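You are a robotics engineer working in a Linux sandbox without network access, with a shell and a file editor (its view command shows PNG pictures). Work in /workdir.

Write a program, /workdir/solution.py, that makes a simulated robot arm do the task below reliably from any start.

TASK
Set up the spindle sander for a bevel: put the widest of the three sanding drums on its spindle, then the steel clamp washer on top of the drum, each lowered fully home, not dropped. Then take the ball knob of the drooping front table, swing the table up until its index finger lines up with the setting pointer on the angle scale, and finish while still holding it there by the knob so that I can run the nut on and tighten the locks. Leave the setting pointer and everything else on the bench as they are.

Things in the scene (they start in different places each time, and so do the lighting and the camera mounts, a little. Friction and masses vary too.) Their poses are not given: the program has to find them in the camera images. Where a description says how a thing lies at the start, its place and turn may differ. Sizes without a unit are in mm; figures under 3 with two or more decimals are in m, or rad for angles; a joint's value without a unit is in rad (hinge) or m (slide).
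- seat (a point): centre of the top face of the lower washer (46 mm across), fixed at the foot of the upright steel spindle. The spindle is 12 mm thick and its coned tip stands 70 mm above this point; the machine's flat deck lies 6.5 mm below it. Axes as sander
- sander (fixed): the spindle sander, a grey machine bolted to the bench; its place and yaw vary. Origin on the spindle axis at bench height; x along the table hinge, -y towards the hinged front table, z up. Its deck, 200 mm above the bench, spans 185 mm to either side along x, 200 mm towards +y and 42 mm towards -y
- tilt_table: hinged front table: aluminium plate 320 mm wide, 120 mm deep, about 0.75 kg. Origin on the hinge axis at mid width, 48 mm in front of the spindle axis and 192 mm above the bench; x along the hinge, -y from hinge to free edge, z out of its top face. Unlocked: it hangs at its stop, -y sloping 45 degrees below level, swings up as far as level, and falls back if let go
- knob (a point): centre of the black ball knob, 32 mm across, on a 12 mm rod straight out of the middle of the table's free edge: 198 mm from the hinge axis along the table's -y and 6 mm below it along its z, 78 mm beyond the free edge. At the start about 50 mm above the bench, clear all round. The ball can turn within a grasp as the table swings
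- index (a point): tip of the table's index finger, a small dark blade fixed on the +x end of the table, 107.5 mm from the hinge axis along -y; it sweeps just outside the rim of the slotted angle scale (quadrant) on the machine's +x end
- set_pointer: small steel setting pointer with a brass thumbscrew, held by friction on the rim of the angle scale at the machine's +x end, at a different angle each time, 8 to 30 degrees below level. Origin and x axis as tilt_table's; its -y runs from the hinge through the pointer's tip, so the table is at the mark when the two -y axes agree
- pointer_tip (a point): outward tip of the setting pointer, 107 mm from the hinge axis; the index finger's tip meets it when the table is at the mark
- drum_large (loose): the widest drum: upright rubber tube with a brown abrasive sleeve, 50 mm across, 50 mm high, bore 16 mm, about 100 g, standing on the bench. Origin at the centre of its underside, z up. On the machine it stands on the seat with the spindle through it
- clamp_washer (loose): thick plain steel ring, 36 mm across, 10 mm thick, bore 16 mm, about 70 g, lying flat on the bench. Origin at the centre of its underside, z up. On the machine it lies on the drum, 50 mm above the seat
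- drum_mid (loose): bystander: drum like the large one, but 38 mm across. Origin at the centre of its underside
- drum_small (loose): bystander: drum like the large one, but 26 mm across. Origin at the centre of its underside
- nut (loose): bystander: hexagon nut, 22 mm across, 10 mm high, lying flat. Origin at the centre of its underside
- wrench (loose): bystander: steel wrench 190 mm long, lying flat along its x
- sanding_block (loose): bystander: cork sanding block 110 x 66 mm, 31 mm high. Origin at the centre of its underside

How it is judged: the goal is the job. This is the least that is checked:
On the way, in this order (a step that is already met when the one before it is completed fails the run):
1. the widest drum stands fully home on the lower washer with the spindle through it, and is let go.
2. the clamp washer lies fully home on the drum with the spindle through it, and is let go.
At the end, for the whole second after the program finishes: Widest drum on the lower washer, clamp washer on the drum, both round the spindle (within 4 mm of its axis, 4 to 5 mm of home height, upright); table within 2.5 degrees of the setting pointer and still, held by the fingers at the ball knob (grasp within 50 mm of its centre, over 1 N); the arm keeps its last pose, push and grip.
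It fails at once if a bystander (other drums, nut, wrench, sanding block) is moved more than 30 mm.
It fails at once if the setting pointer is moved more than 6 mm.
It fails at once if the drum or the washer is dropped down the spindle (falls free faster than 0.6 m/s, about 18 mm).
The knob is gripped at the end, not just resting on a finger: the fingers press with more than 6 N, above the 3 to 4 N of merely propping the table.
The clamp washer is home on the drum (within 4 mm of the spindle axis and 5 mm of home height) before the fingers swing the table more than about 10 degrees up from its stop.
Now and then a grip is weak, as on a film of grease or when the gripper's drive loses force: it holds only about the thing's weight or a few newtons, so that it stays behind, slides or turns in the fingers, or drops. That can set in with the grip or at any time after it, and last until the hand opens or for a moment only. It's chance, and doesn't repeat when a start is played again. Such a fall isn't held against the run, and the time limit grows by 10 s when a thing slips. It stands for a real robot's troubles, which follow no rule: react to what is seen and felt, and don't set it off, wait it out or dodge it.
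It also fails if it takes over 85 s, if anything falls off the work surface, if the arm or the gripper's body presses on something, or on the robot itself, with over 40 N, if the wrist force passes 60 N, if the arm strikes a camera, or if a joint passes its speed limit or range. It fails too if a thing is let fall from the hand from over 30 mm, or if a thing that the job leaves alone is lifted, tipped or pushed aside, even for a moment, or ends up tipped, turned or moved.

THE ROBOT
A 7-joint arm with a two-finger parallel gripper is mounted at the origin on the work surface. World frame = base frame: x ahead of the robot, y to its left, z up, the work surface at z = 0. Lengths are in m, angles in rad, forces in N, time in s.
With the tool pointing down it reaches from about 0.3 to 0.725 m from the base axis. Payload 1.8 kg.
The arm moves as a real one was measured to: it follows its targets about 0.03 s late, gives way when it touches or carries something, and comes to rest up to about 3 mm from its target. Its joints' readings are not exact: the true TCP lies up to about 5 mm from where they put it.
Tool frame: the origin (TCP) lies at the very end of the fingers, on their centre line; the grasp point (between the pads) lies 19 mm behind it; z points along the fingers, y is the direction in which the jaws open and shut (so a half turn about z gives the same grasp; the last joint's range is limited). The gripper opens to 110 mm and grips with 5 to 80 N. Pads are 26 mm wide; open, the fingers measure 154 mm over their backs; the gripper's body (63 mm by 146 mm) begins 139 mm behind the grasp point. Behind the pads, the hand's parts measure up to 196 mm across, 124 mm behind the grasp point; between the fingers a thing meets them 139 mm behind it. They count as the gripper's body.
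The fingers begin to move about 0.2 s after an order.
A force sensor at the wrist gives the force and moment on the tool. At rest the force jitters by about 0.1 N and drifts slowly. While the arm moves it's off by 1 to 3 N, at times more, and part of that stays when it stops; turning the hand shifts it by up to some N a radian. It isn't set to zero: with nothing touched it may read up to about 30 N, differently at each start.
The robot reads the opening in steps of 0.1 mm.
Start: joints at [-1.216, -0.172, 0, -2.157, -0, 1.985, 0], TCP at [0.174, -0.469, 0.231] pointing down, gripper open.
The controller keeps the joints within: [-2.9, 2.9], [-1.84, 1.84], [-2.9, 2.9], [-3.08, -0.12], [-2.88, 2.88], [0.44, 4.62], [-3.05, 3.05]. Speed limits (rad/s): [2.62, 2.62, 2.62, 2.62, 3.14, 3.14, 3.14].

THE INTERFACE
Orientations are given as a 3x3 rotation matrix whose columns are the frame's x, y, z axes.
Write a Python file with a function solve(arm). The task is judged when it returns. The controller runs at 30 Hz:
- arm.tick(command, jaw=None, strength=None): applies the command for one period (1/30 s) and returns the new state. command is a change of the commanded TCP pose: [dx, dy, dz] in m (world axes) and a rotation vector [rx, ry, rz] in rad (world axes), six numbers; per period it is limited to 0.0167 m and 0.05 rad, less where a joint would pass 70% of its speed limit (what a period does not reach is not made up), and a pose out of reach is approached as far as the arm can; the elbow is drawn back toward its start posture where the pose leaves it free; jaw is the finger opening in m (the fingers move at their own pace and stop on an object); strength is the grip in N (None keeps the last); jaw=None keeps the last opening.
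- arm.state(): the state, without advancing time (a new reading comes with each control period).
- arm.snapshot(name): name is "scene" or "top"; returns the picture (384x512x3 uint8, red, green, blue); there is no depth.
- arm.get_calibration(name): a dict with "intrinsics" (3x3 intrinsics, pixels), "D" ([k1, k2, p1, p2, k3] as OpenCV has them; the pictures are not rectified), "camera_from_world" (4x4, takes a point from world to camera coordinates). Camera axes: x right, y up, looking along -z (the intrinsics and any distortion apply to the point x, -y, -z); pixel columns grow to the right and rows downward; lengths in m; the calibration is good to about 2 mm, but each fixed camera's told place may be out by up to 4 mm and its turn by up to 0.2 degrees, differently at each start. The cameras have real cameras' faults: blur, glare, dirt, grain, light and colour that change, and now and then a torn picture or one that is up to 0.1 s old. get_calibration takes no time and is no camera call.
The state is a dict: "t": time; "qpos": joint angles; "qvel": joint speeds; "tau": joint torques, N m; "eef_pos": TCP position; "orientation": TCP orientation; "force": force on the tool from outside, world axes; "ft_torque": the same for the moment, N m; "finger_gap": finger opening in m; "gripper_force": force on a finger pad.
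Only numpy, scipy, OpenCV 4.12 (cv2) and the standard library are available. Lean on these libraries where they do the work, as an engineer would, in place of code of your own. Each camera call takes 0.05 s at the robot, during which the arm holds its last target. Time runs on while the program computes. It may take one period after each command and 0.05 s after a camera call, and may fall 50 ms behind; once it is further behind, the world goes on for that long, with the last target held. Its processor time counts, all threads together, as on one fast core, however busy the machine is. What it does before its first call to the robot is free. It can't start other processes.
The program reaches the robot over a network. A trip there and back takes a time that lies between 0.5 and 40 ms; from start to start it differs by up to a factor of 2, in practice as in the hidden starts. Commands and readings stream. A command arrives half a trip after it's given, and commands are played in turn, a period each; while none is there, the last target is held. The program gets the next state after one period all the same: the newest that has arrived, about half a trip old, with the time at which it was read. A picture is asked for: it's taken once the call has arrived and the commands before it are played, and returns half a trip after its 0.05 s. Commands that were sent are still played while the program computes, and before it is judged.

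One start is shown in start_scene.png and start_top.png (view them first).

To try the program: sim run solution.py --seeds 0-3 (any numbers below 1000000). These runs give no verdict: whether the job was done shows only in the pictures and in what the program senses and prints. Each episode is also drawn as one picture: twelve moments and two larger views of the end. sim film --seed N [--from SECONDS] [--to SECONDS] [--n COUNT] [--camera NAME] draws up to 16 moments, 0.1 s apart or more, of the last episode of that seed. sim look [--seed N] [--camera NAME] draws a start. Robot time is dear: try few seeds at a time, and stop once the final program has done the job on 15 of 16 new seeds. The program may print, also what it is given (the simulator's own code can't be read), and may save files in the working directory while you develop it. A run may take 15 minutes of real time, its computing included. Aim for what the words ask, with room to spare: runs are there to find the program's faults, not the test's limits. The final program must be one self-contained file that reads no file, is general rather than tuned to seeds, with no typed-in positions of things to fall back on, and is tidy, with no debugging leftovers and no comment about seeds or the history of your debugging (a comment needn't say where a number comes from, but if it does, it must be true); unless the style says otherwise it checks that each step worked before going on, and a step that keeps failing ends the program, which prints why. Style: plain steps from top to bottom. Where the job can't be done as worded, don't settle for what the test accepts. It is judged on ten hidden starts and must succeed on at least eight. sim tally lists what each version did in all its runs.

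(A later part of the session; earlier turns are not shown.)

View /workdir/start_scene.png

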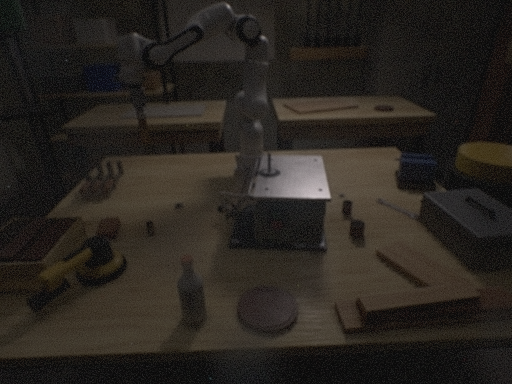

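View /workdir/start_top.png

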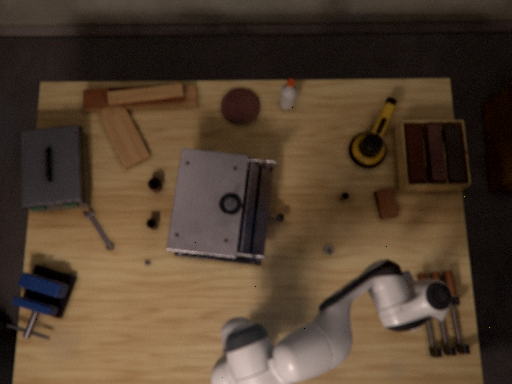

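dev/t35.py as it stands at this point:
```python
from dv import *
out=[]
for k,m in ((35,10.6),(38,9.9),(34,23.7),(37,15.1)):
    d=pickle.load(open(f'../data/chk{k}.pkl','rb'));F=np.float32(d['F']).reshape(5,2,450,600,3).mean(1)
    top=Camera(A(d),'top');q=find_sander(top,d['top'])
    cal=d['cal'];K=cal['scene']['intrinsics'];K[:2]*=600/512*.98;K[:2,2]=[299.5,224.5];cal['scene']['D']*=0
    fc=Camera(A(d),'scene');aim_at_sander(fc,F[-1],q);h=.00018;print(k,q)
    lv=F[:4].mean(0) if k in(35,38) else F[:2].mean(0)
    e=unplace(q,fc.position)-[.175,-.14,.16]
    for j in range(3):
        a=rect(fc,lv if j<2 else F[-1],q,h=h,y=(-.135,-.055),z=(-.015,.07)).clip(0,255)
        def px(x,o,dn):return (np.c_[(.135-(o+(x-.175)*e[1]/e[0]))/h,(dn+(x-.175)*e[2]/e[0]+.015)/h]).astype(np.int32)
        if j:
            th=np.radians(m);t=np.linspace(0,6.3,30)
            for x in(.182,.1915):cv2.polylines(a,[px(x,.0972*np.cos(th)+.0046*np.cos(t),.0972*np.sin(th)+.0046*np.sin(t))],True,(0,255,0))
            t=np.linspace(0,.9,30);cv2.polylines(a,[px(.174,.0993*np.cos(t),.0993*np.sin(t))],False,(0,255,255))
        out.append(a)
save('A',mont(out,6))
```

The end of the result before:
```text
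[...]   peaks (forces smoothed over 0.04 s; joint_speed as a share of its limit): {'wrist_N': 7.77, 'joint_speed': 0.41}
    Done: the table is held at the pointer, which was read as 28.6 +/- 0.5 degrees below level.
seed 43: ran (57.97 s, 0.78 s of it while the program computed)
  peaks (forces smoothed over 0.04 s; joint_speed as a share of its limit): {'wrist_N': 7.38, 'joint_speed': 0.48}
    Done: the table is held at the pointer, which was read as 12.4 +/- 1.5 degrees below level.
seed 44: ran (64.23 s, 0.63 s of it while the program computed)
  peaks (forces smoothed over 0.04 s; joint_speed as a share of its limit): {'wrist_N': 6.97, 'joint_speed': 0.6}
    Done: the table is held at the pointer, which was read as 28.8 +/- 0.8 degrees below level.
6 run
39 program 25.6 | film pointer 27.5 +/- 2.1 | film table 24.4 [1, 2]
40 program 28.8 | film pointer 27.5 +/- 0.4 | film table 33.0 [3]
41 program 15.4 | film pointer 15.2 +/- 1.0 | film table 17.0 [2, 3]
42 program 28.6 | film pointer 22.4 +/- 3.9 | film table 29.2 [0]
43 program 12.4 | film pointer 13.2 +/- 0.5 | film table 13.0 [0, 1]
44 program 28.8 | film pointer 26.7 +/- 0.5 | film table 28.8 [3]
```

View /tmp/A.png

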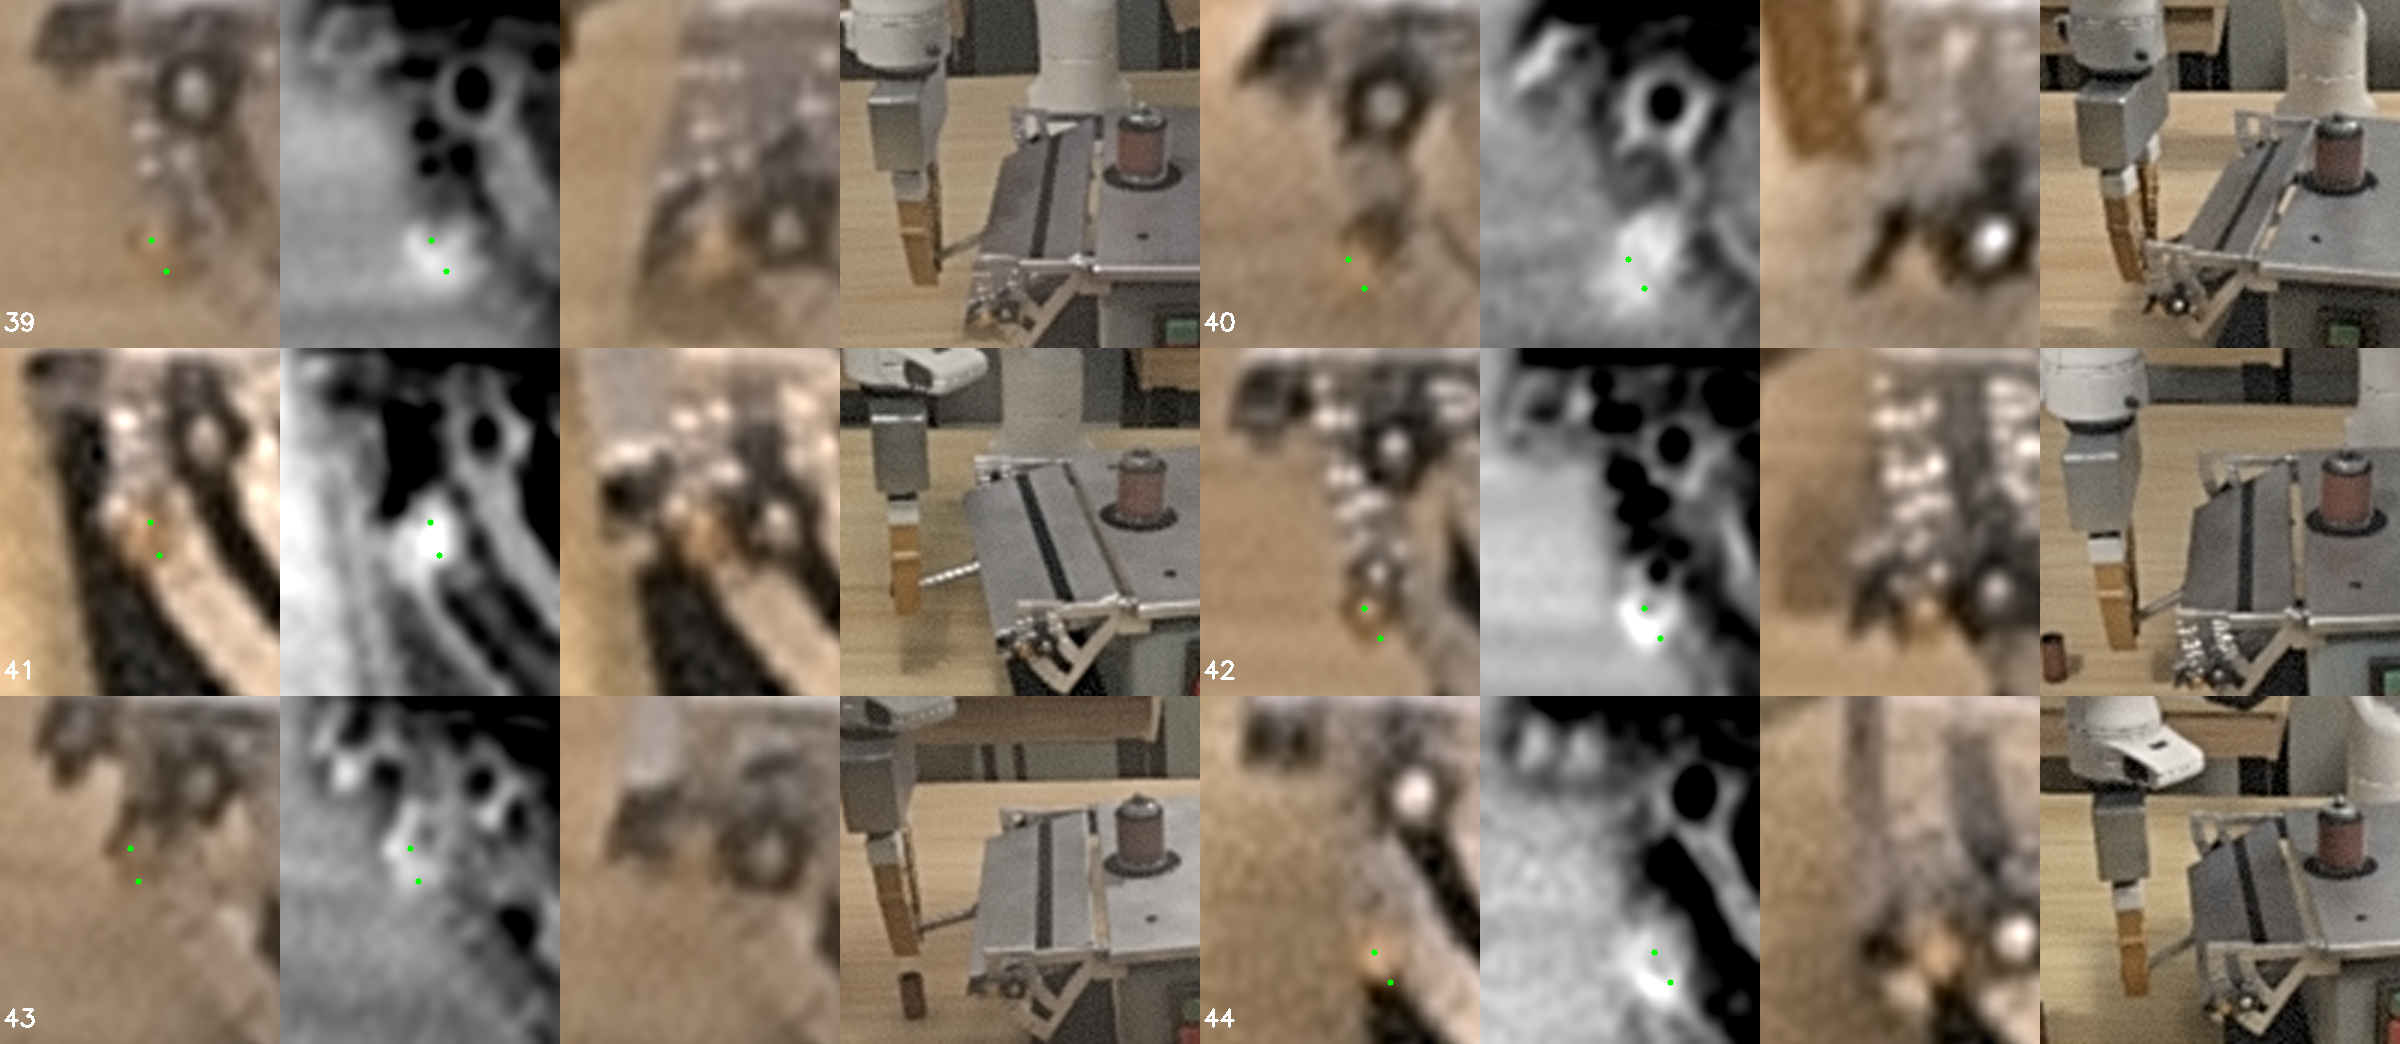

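```bash
cd /workdir; sim run solution.py --seeds 45-49 | tee -a final.log | grep -v -e drawn -e printed; cd dev; OMP_NUM_THREADS=1 python3 check.py 45 46 47 48 49
```

View /tmp/A.png

```text
seed 45: ran (59.41 s, 1.33 s of it while the program computed)
  peaks (forces smoothed over 0.04 s; joint_speed as a share of its limit): {'wrist_N': 7.31, 'joint_speed': 0.49}
    Done: the table is held at the pointer, which was read as 25.2 +/- 0.5 degrees below level.
seed 46: ran (57.32 s, 1.02 s of it while the program computed)
  peaks (forces smoothed over 0.04 s; joint_speed as a share of its limit): {'wrist_N': 7.5, 'joint_speed': 0.4}
    Done: the table is held at the pointer, which was read as 10.3 +/- 0.4 degrees below level.
seed 47: ran (59.68 s, 0.88 s of it while the program computed)
  peaks (forces smoothed over 0.04 s; joint_speed as a share of its limit): {'wrist_N': 8.21, 'joint_speed': 0.49}
    The grip did not tighten.
    Done: the table is held at the pointer, which was read as 15.2 +/- 0.6 degrees below level.
seed 48: ran (59.74 s, 0.83 s of it while the program computed)
  peaks (forces smoothed over 0.04 s; joint_speed as a share of its limit): {'wrist_N': 7.05, 'joint_speed': 0.53}
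    The grip did not tighten.
    Done: the table is held at the pointer, which was read as 26.6 +/- 0.5 degrees below level.
seed 49: ran (61.74 s, 0.77 s of it while the program computed)
  peaks (forces smoothed over 0.04 s; joint_speed as a share of its limit): {'wrist_N': 7.92, 'joint_speed': 0.49}
    Done: the table is held at the pointer, which was read as 9.1 +/- 0.5 degrees below level.
5 run
45 program 25.2 | film pointer 26.1 +/- 0.6 | film table 25.6 [0]
46 program 10.3 | film pointer 9.5 +/- 0.4 | film table 10.1 [0, 1]
47 program 15.2 | film pointer 16.1 +/- 0.7 | film table 16.4 [0, 1]
48 program 26.6 | film pointer 25.9 +/- 0.7 | film table 26.4 [0, 1, 2]
49 program 9.1 | film pointer 10.0 +/- 0.7 | film table 10.3 [1]
```

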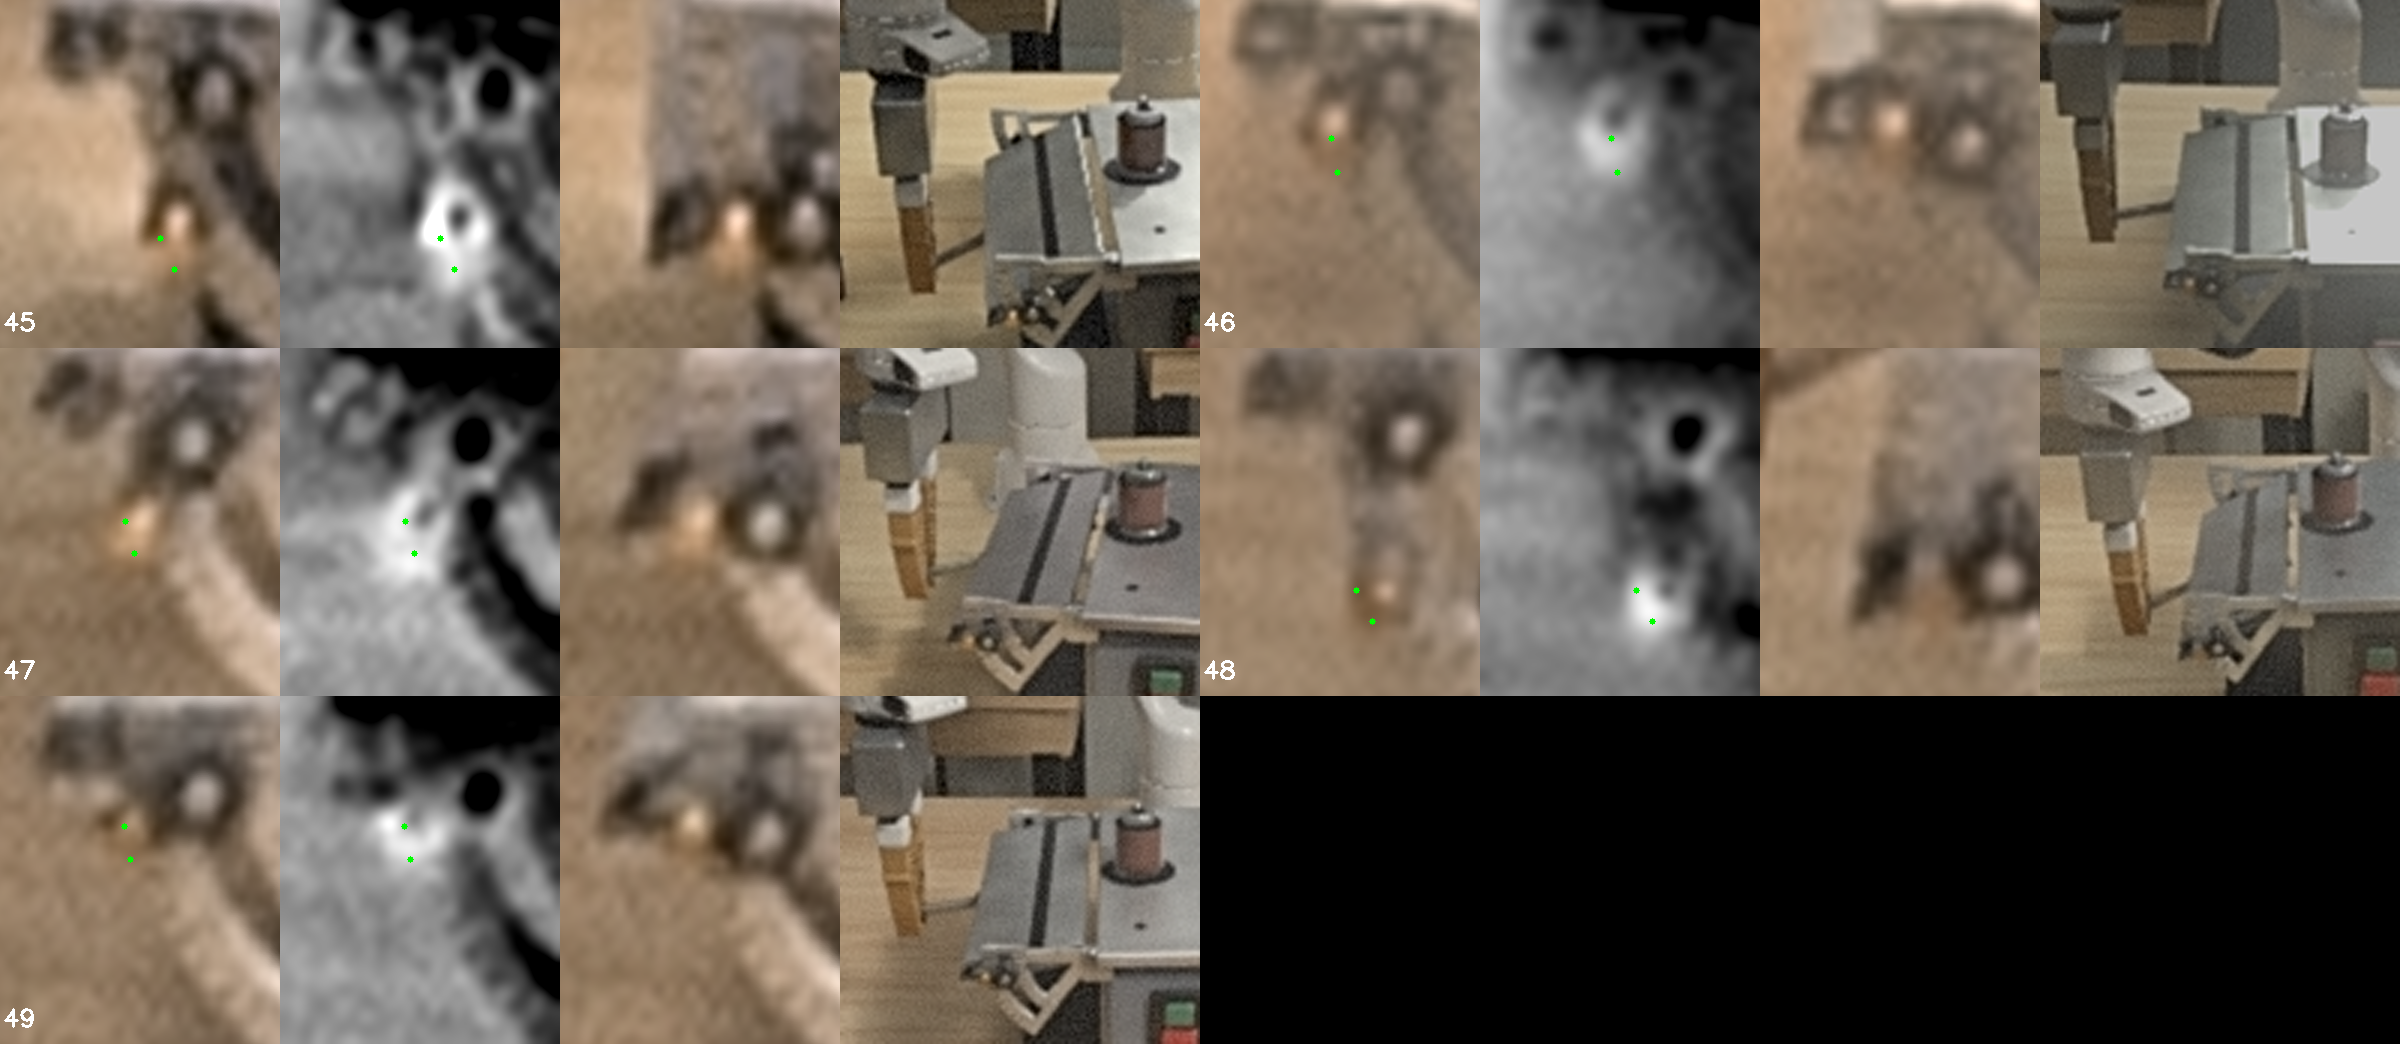

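```bash
cd /workdir; sim run solution.py --seeds 50-54 | tee -a final.log | grep -v -e drawn -e printed; cd dev; OMP_NUM_THREADS=1 python3 check.py 50 51 52 53 54; cd ..; sim tally | tail -22; md5sum solution.py
```

View /tmp/A.png

```text
seed 50: ran (59.45 s, 0.82 s of it while the program computed)
  peaks (forces smoothed over 0.04 s; joint_speed as a share of its limit): {'wrist_N': 7.94, 'joint_speed': 0.53}
    Done: the table is held at the pointer, which was read as 20.0 +/- 0.5 degrees below level.
seed 51: ran (56.92 s, 0.93 s of it while the program computed)
  peaks (forces smoothed over 0.04 s; joint_speed as a share of its limit): {'wrist_N': 7.87, 'joint_speed': 0.61}
    Done: the table is held at the pointer, which was read as 13.9 +/- 0.5 degrees below level.
seed 52: ran (58.88 s, 0.89 s of it while the program computed)
  peaks (forces smoothed over 0.04 s; joint_speed as a share of its limit): {'wrist_N': 7.73, 'joint_speed': 0.46}
    Done: the table is held at the pointer, which was read as 29.5 +/- 0.2 degrees below level.
seed 53: ran (59.59 s, 0.97 s of it while the program computed)
  peaks (forces smoothed over 0.04 s; joint_speed as a share of its limit): {'wrist_N': 8.18, 'joint_speed': 0.52}
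    Done: the table is held at the pointer, which was read as 16.0 +/- 0.4 degrees below level.
seed 54: ran (57.84 s, 0.66 s of it while the program computed)
  peaks (forces smoothed over 0.04 s; joint_speed as a share of its limit): {'wrist_N': 7.75, 'joint_speed': 0.59}
    Done: the table is held at the pointer, which was read as 17.1 +/- 0.6 degrees below level.
5 run
50 program 20.0 | film pointer 22.7 +/- 0.7 | film table 19.8 [0, 1, 2]
51 program 13.9 | film pointer 13.8 +/- 0.5 | film table 13.9 [0, 1]
52 program 29.5 | film pointer 29.2 +/- 0.3 | film table 30.5 [1, 2]
53 program 16.0 | film pointer 16.6 +/- 0.5 | film table 17.0 [2, 3]
54 program 17.1 | film pointer 17.8 +/- 0.3 | film table 17.3 [0, 1]
versions 1-11: 56 runs
version 12, trial.py: 1 runs, on seeds 21; peak wrist force 8 N, highest fall 0 mm, largest shift of a thing to be left alone 0 mm
version 13, trial.py: 1 runs, on seeds 25; peak wrist force 8 N, highest fall 30 mm, largest shift of a thing to be left alone 0 mm
version 14, trial.py: 1 runs, on seeds 25; peak wrist force 5 N, highest fall 108 mm, largest shift of a thing to be left alone 0 mm
version 15, trial.py: 1 runs, on seeds 24; peak wrist force 5 N, highest fall 77 mm, largest shift of a thing to be left alone 0 mm
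version 16, trial.py: 1 runs, on seeds 25; peak wrist force 8 N, highest fall 87 mm, largest shift of a thing to be left alone 0 mm
version 17, trial.py: 1 runs, on seeds 21; peak wrist force 8 N, highest fall 85 mm, largest shift of a thing to be left alone 0 mm
version 18, trial.py: 1 runs, on seeds 26; peak wrist force 11 N, highest fall 19 mm, largest shift of a thing to be left alone 0 mm
version 19, trial.py: 1 runs, on seeds 27; peak wrist force 8 N, highest fall 0 mm, largest shift of a thing to be left alone 0 mm
version 20, solution.py: 11 runs, on seeds 28-38; peak wrist force 9 N, highest fall 0 mm, largest shift of a thing to be left alone 0 mm
version 21, dev/calprobe.py: 27 runs, on seeds 28-54; peak wrist force 0 N, highest fall 0 mm, largest shift of a thing to be left alone 0 mm
version 22, trial.py: 3 runs, on seeds 28,37-38; peak wrist force 8 N, highest fall 0 mm, largest shift of a thing to be left alone 0 mm
version 23, solution.py as it stands: 16 runs, on seeds 39-54; peak wrist force 8 N, highest fall 0 mm, largest shift of a thing to be left alone 0 mm
586c7c69630da1cb3b01226022b7c047  solution.py
```

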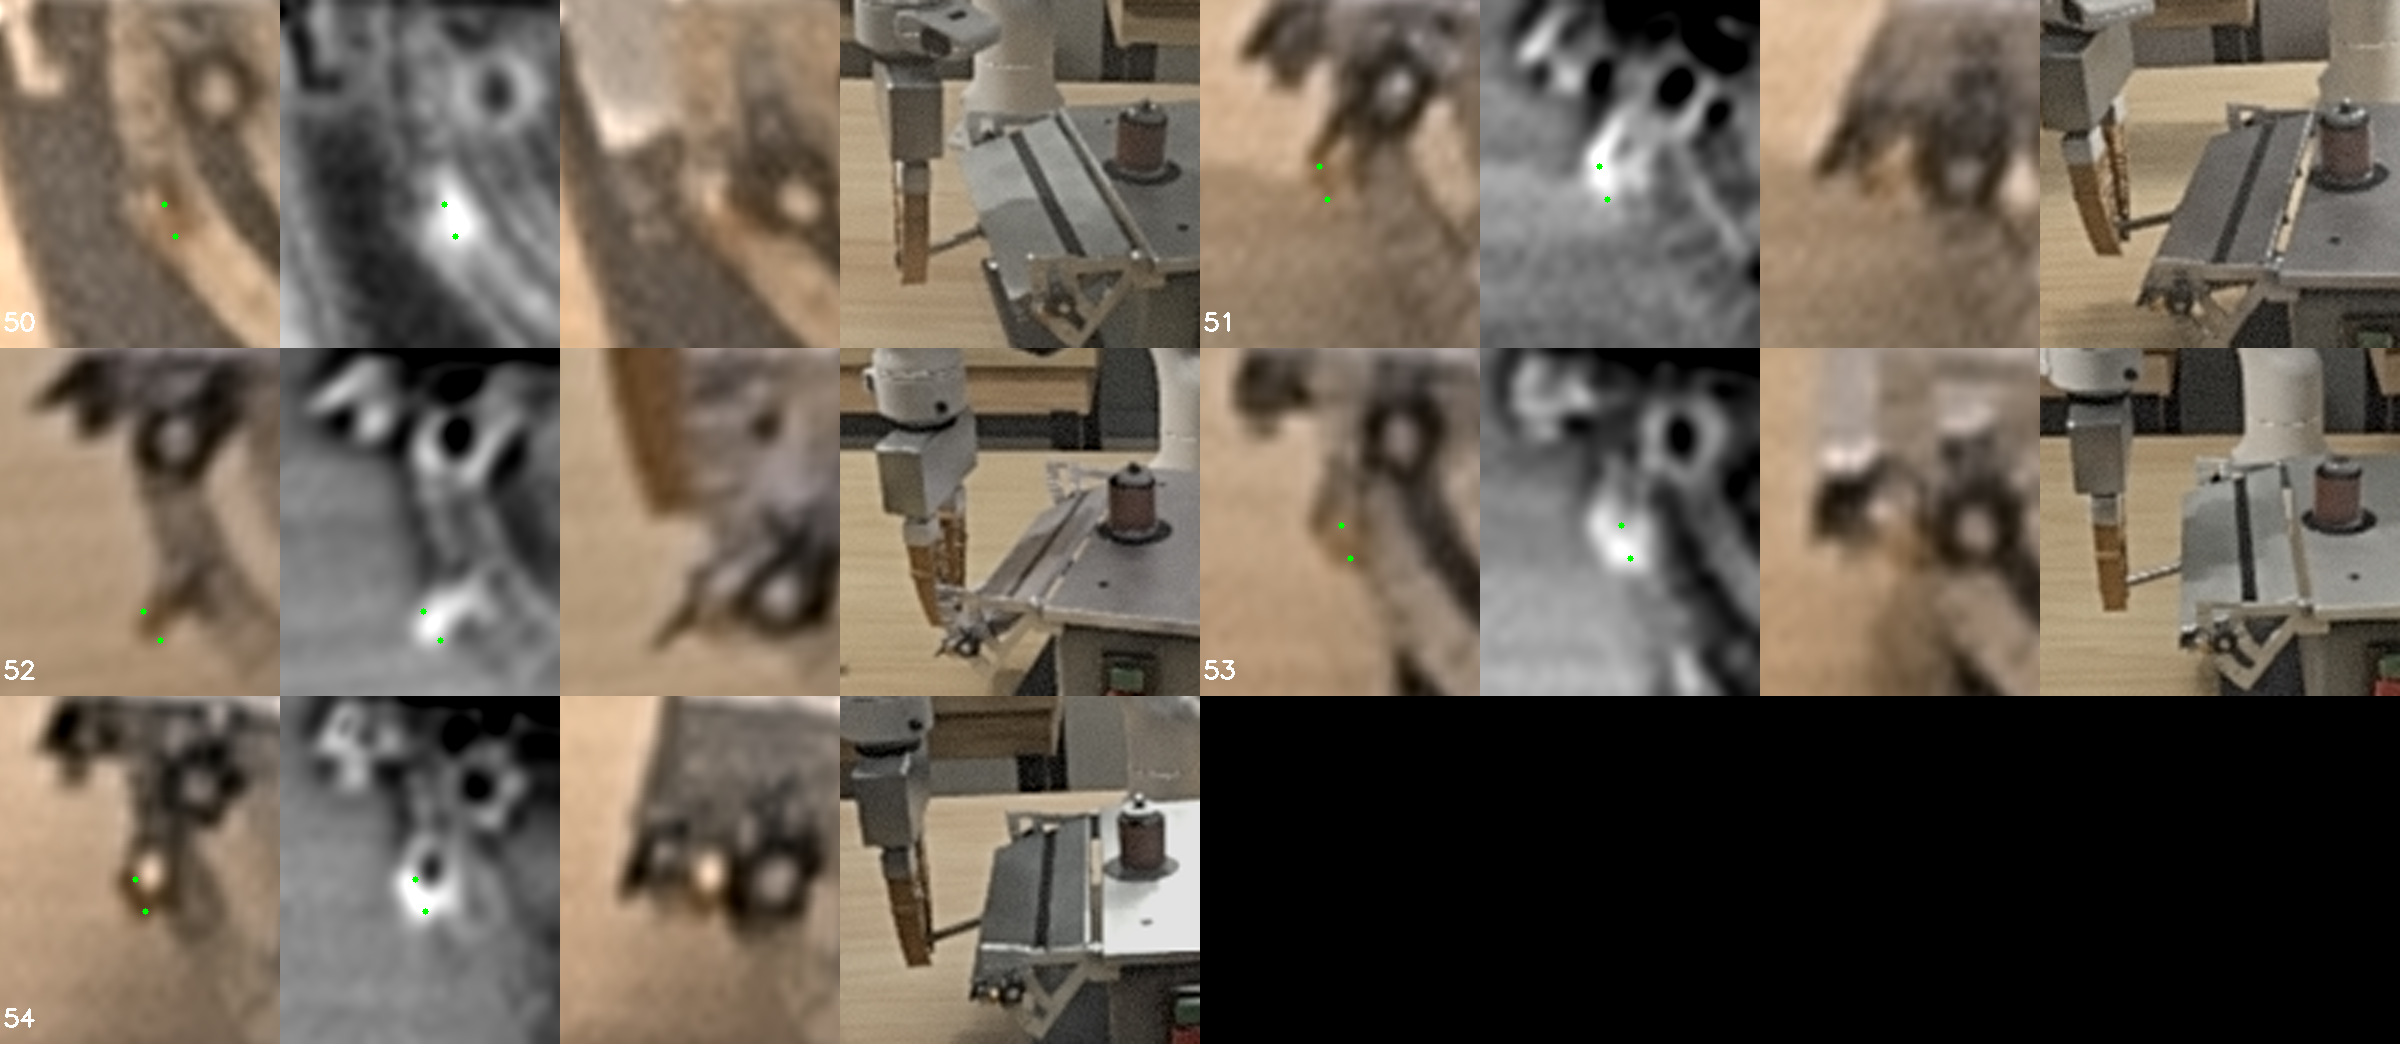

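```bash
cd /workdir/dev; python3 - <<'E'
s=open('t35.py').read()
s=s.replace('((35,10.6),(38,9.9),(34,23.7),(37,15.1))','((39,25.6),(40,28.8),(42,28.6),(44,28.8),(50,20.0))').replace('lv=F[:4].mean(0) if k in(35,38) else F[:2].mean(0)','lv=F[{39:[1,2],40:[3],42:[0],44:[3],50:[0,1,2]}[k]].mean(0)').replace('z=(-.015,.07)','z=(-.015,.08)').replace('h=.00018','h=.00022')
open('t35b.py','w').write(s)
E
python3 t35b.py; cd ..; grep -n -i -E "dbg|seed|debug|open\(.*['\"]|pickle|TODO" solution.py; python3 - <<'E'
import ast,re
s=open('/workdir/solution.py').read();t=ast.parse(s)
names={n.name for n in ast.walk(t) if isinstance(n,(ast.FunctionDef,ast.ClassDef))}|{n.id for n in ast.walk(t) if isinstance(n,ast.Name) and isinstance(n.ctx,ast.Store)}|{n.attr for n in ast.walk(t) if isinstance(n,ast.Attribute) and isinstance(n.ctx,ast.Store)}
print('used once:',[n for n in names if len(re.findall(r'\b%s\b'%n,s))<2],len(s.splitlines()),'lines')
E
```

View /tmp/A.png

```text
39 [ 0.561  0.045 -0.076]
40 [ 0.534  0.004 -0.176]
42 [ 0.583 -0.065  0.077]
44 [ 0.49  -0.052  0.187]
50 [0.53  0.123 0.191]
used once: [] 938 lines
```

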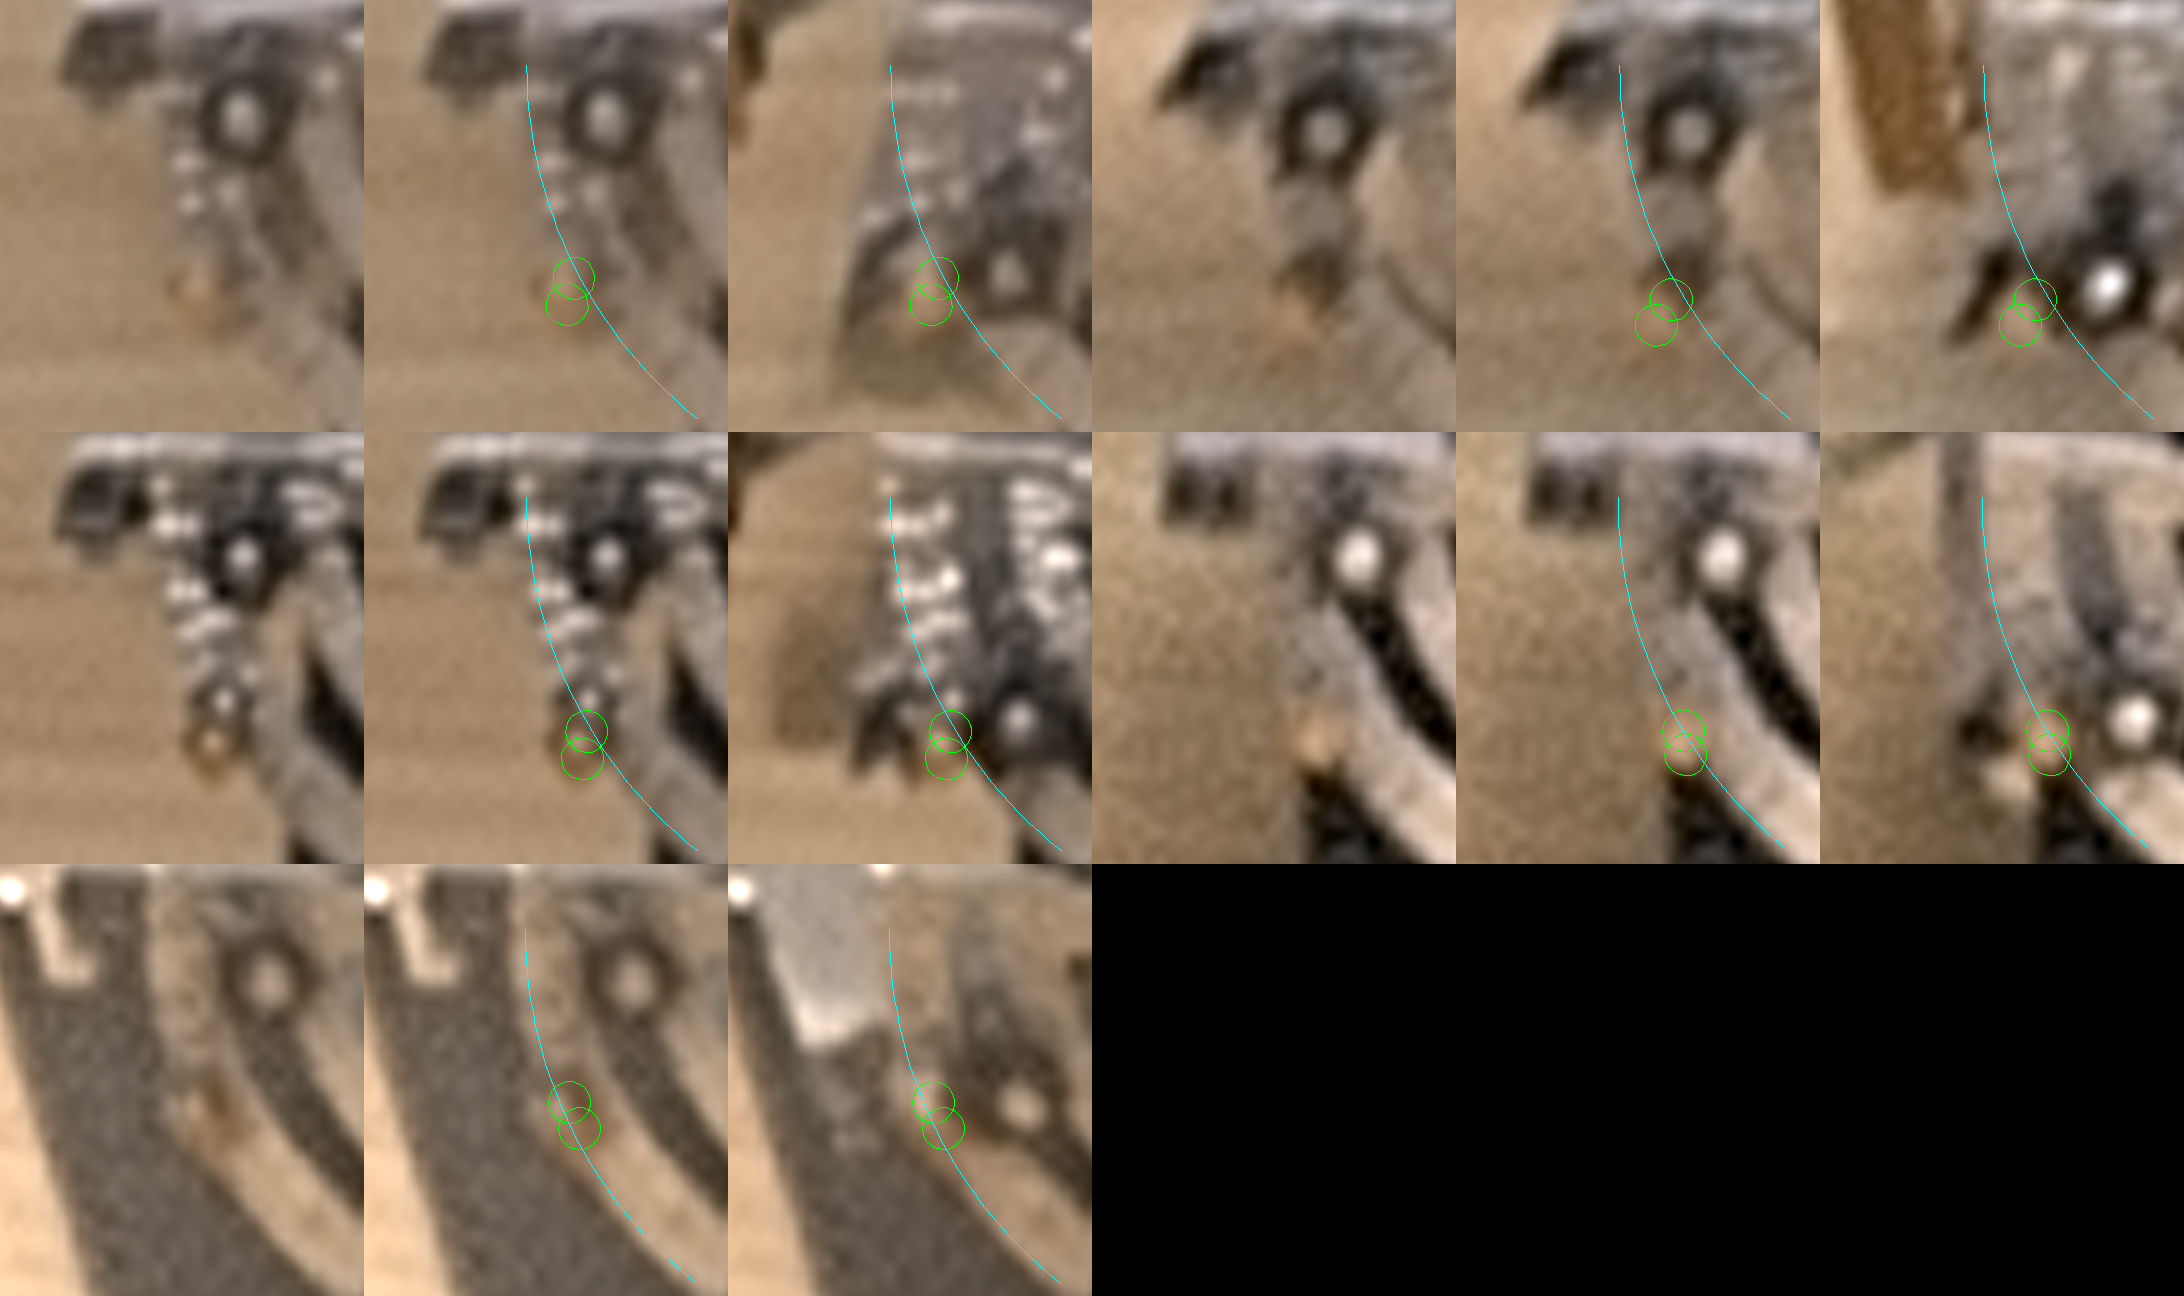

